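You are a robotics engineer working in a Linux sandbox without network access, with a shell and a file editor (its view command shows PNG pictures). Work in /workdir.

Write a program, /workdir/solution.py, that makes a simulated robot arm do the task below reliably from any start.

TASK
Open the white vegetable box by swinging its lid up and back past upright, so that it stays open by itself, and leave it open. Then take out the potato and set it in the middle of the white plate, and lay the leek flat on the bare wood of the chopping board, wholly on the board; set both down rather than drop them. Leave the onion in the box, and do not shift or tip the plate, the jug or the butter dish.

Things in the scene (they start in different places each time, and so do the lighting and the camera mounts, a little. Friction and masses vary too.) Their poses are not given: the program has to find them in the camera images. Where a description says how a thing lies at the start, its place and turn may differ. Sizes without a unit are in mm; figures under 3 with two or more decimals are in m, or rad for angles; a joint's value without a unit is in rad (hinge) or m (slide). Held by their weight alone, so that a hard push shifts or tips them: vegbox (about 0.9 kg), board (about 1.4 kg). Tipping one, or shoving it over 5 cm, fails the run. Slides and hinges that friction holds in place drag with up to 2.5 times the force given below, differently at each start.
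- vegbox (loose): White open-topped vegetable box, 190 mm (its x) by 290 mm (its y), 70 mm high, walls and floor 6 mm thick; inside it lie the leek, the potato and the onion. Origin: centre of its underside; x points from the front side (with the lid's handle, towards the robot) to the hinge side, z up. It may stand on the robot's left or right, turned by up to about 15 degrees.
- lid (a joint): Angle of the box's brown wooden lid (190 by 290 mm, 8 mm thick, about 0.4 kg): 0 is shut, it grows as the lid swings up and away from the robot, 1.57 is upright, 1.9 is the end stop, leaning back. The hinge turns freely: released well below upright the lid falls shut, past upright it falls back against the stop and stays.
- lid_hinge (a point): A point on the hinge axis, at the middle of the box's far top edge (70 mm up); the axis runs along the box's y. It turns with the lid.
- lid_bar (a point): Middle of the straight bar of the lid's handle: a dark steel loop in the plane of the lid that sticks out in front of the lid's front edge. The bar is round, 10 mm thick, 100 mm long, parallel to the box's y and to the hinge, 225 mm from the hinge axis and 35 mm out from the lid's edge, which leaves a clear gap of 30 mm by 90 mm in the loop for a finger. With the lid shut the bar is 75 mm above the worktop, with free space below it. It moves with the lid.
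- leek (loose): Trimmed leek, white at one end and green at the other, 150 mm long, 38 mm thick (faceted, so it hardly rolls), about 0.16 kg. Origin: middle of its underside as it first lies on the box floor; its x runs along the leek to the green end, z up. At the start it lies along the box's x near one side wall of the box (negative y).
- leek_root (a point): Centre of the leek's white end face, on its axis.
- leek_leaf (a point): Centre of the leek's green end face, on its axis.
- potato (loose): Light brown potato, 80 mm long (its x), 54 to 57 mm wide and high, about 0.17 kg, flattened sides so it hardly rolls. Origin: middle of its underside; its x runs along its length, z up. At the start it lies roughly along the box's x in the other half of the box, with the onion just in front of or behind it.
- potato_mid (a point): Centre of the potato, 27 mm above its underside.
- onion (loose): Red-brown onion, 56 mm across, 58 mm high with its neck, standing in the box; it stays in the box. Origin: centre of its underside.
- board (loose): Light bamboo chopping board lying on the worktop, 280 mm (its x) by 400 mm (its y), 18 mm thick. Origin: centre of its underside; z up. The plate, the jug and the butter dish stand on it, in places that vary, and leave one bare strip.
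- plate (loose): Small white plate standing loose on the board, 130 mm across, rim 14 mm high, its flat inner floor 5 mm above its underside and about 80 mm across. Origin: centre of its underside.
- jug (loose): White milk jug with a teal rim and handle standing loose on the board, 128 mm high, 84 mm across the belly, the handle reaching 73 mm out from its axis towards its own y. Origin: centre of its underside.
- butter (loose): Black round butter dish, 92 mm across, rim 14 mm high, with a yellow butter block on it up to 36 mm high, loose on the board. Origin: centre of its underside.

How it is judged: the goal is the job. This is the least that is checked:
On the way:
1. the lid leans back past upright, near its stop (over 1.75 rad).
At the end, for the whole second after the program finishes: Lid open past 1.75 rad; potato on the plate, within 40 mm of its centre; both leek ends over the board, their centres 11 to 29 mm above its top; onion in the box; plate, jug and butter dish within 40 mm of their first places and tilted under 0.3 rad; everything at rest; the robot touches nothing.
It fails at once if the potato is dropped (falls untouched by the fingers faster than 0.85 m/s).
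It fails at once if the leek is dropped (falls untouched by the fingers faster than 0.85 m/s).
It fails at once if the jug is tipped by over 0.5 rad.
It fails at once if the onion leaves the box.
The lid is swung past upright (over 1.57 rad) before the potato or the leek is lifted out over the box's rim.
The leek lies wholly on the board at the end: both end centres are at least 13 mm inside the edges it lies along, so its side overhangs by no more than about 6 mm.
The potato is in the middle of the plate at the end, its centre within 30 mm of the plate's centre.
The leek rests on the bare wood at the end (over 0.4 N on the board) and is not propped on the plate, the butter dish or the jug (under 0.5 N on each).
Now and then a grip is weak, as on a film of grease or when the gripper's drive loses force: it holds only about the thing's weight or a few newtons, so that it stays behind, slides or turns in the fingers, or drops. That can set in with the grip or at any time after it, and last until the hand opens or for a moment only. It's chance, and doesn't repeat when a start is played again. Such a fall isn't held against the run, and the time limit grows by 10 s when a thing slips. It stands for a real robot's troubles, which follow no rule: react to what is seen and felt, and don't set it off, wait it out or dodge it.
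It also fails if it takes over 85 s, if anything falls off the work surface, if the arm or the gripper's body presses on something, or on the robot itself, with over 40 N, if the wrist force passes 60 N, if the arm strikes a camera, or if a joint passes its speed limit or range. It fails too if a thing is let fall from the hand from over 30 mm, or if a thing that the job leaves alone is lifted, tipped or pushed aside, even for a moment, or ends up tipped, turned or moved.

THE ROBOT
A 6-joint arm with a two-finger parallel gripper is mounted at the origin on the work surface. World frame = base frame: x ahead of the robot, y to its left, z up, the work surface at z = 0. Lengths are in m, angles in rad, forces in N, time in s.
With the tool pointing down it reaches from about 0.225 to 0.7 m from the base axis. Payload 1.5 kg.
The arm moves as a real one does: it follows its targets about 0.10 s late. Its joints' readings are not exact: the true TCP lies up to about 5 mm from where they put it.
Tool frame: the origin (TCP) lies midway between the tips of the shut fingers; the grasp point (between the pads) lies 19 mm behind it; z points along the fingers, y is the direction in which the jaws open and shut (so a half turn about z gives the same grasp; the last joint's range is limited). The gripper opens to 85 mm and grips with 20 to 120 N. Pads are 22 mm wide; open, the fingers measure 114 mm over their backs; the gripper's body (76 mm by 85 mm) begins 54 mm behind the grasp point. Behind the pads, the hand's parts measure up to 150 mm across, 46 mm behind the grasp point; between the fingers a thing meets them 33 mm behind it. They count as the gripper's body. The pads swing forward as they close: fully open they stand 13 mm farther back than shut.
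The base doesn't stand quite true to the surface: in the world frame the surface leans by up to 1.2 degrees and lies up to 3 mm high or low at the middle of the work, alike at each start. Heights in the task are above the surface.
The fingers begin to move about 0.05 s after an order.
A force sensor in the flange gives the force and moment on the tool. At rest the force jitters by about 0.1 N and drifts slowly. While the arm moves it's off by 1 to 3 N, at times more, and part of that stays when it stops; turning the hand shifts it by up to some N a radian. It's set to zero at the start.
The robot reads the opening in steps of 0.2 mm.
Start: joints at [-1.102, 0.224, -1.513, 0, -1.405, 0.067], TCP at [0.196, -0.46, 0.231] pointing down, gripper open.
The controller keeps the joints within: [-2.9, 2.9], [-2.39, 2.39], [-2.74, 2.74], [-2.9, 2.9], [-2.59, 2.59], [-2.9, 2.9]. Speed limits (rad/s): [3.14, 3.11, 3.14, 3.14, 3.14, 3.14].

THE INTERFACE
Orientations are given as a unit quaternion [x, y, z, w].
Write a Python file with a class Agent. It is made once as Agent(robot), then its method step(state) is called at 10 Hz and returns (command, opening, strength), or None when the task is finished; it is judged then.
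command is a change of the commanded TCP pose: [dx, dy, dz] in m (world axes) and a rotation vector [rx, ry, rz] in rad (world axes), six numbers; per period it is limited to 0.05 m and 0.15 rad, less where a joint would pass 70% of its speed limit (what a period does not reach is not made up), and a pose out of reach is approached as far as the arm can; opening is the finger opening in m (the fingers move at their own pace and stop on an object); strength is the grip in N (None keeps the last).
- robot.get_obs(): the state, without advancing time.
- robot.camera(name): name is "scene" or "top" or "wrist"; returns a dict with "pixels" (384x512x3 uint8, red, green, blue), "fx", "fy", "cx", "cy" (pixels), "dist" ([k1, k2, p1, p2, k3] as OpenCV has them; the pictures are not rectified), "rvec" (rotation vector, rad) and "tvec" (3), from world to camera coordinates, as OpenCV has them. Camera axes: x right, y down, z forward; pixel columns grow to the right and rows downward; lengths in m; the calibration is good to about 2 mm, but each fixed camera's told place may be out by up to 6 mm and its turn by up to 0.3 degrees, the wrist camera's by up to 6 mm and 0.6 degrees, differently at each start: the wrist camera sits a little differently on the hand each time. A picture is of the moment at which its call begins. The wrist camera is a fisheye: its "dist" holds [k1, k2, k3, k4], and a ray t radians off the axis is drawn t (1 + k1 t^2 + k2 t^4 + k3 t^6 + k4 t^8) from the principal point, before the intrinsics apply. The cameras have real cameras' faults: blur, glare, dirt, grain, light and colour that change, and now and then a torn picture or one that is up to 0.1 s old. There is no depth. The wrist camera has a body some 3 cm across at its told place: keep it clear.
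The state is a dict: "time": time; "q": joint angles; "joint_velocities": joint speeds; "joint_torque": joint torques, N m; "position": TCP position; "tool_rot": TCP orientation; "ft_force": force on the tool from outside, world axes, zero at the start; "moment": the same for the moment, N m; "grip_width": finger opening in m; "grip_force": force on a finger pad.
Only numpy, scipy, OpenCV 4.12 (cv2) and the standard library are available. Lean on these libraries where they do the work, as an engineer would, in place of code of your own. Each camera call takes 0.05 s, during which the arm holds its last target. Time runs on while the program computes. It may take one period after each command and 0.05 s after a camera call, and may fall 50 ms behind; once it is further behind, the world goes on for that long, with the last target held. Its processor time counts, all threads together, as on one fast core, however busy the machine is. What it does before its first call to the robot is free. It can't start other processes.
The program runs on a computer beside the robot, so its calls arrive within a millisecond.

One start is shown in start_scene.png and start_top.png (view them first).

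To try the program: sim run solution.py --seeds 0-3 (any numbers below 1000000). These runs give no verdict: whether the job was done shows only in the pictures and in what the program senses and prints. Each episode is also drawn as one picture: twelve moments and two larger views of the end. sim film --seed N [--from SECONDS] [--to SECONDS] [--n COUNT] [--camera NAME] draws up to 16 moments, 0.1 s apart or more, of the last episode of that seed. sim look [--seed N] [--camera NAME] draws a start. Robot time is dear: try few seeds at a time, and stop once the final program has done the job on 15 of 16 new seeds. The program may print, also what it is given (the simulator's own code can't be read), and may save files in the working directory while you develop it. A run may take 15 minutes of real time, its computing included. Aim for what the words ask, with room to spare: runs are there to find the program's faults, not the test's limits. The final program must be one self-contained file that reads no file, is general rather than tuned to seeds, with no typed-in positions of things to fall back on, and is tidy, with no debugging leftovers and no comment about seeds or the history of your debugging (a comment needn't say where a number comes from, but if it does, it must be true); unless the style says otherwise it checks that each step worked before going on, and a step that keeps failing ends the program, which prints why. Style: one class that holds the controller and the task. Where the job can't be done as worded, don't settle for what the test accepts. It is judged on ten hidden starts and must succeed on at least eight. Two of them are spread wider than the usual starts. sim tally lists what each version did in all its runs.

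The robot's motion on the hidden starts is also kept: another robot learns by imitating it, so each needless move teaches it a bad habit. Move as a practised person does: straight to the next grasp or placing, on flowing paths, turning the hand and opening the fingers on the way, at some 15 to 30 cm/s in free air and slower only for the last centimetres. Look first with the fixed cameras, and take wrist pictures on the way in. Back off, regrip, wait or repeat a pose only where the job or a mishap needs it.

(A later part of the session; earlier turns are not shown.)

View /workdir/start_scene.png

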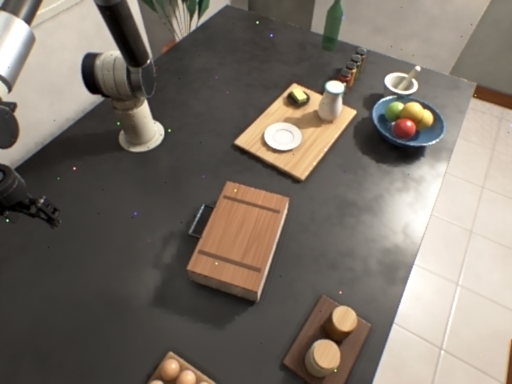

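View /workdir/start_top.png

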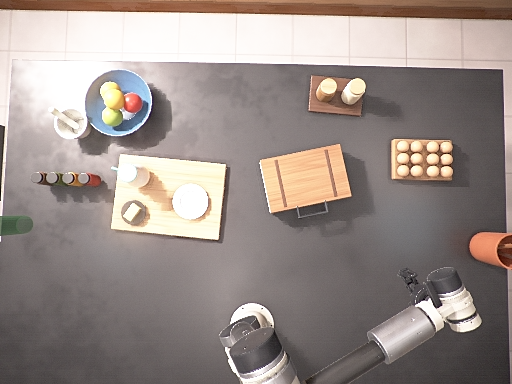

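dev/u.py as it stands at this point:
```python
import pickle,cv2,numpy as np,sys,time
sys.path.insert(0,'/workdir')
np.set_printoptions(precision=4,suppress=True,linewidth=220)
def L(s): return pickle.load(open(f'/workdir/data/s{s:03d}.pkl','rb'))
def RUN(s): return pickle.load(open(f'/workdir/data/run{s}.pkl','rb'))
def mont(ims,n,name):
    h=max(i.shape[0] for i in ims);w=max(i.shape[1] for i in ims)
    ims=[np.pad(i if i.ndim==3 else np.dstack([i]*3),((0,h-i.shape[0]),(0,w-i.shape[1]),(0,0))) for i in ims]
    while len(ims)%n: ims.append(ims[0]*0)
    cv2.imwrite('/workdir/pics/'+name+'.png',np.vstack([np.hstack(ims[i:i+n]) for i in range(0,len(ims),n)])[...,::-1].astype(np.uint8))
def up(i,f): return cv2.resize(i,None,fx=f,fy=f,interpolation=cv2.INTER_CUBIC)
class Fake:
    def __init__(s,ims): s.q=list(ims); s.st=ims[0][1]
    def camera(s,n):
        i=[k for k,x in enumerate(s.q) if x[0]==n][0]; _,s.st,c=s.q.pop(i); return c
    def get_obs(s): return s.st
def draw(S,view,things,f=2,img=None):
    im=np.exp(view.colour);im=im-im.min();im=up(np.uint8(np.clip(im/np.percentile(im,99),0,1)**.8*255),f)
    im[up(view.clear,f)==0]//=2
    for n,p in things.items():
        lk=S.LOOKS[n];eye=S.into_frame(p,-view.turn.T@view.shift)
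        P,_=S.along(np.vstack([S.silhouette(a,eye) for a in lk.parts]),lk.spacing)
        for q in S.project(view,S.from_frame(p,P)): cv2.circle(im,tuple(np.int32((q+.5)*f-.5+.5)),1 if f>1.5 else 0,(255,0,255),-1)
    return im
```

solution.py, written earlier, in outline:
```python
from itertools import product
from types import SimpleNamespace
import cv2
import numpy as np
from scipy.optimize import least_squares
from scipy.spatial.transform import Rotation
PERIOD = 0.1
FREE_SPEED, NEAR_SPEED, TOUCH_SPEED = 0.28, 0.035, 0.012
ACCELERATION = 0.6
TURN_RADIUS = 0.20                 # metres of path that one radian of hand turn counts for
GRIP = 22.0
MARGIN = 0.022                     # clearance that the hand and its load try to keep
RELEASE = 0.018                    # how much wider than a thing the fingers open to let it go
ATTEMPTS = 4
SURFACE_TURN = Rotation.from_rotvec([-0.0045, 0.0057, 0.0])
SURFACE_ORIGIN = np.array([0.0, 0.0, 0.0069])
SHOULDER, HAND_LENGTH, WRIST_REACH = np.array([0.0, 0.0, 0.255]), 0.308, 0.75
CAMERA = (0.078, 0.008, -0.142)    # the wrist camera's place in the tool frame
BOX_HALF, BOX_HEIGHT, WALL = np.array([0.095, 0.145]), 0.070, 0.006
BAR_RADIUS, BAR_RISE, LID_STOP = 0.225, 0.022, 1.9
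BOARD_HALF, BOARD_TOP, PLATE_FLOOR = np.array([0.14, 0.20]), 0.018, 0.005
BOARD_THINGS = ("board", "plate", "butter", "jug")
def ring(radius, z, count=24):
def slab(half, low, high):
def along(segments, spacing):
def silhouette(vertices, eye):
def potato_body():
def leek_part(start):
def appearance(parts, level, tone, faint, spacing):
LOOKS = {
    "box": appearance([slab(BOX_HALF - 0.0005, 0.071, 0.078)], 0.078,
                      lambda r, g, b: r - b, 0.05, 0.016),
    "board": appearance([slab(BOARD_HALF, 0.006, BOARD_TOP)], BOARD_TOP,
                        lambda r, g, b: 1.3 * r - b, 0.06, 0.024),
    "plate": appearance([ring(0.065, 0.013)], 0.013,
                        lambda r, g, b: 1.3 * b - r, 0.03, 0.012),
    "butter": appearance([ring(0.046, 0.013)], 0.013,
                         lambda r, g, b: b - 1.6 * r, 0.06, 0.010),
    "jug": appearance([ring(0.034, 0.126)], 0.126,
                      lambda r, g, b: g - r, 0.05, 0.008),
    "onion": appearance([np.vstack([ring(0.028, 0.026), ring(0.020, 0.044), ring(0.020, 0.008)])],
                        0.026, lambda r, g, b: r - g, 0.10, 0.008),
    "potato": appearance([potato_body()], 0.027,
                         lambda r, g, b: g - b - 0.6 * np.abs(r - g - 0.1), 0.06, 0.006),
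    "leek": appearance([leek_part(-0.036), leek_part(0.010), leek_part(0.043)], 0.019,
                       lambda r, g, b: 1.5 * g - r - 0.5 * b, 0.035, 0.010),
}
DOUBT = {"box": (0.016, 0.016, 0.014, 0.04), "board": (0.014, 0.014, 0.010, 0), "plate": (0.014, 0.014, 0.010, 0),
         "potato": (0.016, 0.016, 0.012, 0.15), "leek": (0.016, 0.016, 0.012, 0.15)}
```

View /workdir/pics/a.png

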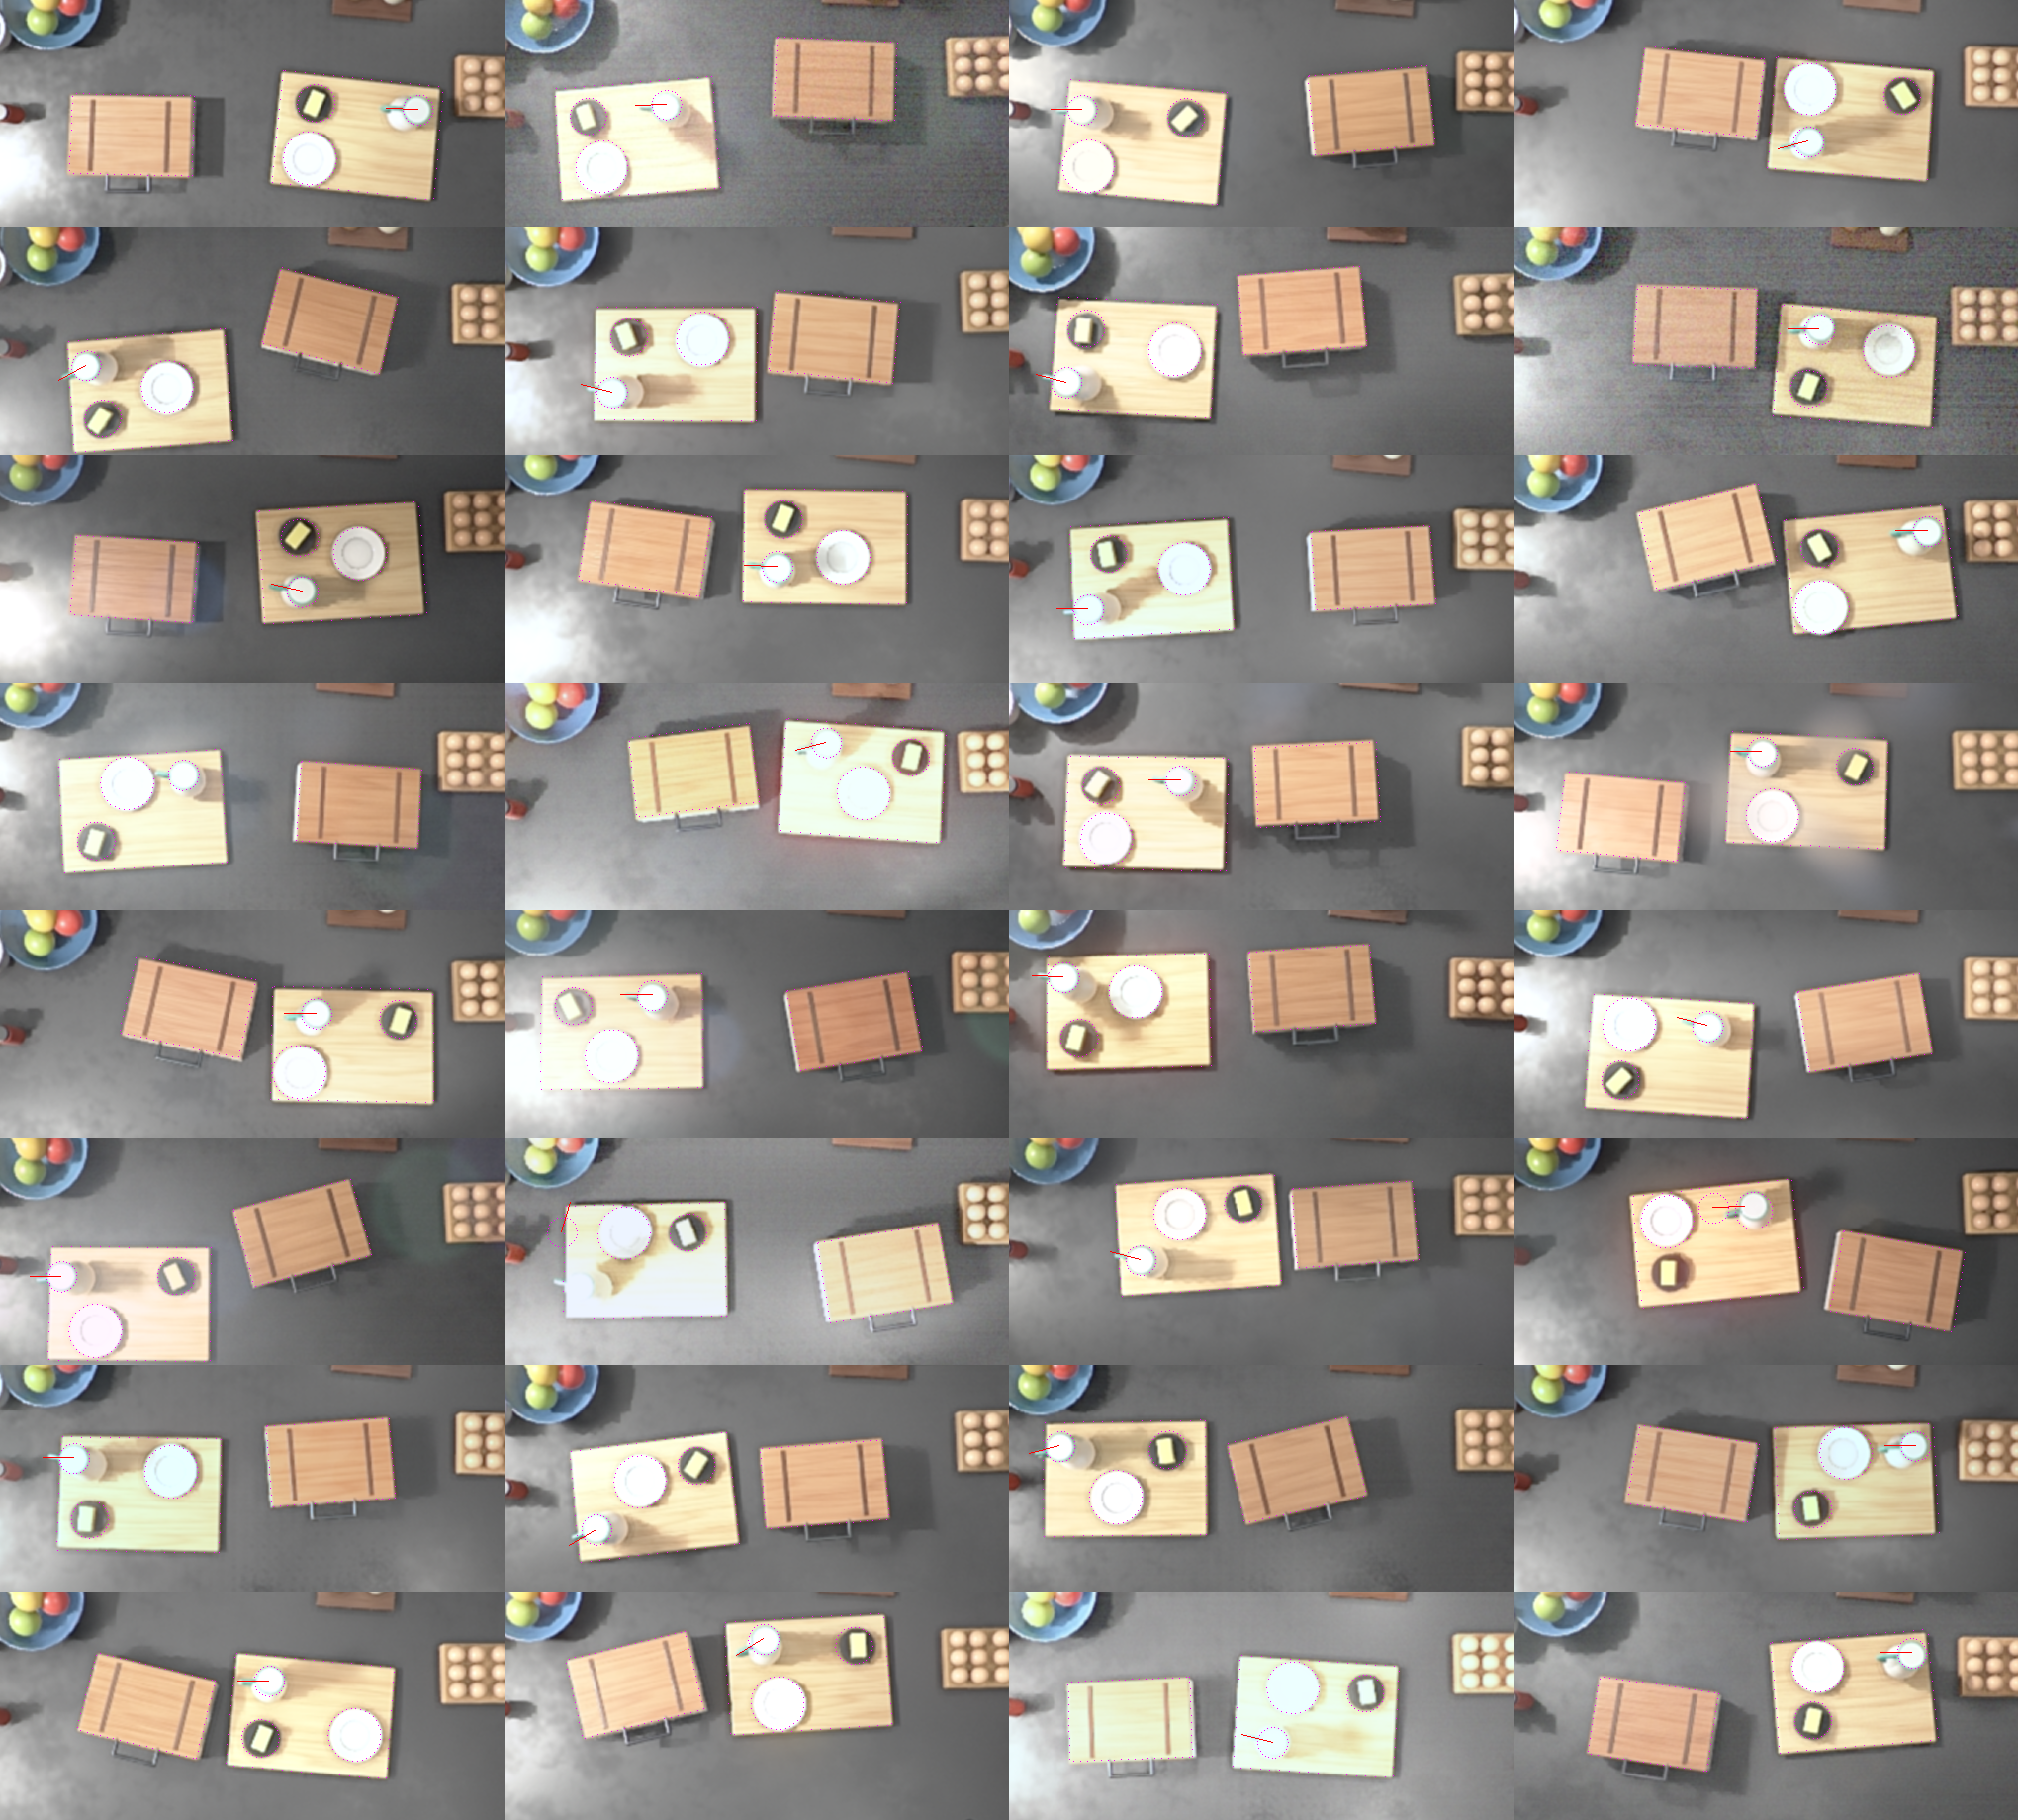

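```bash
cd /workdir/dev; python3 - <<'E'
from u import *
import solution as S
o=[]
for s in (45,47,11,29):
    d=L(s);a=S.Agent(Fake([(n,d['st'],c) for n in('top','scene','wrist') for c in d[n]*7]));a.state=d['st']
    list(a.survey());V=[a.picture('top'),a.picture('scene')]
    pl=S.level_grid(a.things['board'],(.16,.21),.003,.018)
    for v,n in zip(V,('top','scene')):
        u=S.project(v,a.things['board'][None,:3])[0].astype(int)
        o.append(up(d[n][0]['pixels'][max(u[1]-75,0):u[1]+55,u[0]-80:u[0]+80],3))
        t,_=S.from_above(v,pl,.02,S.LOOKS['jug']);o.append(up(np.uint8(np.clip((t-np.median(t))*800+110,0,255)),3))
mont(o,4,'a')
E
```

View /workdir/pics/a.png

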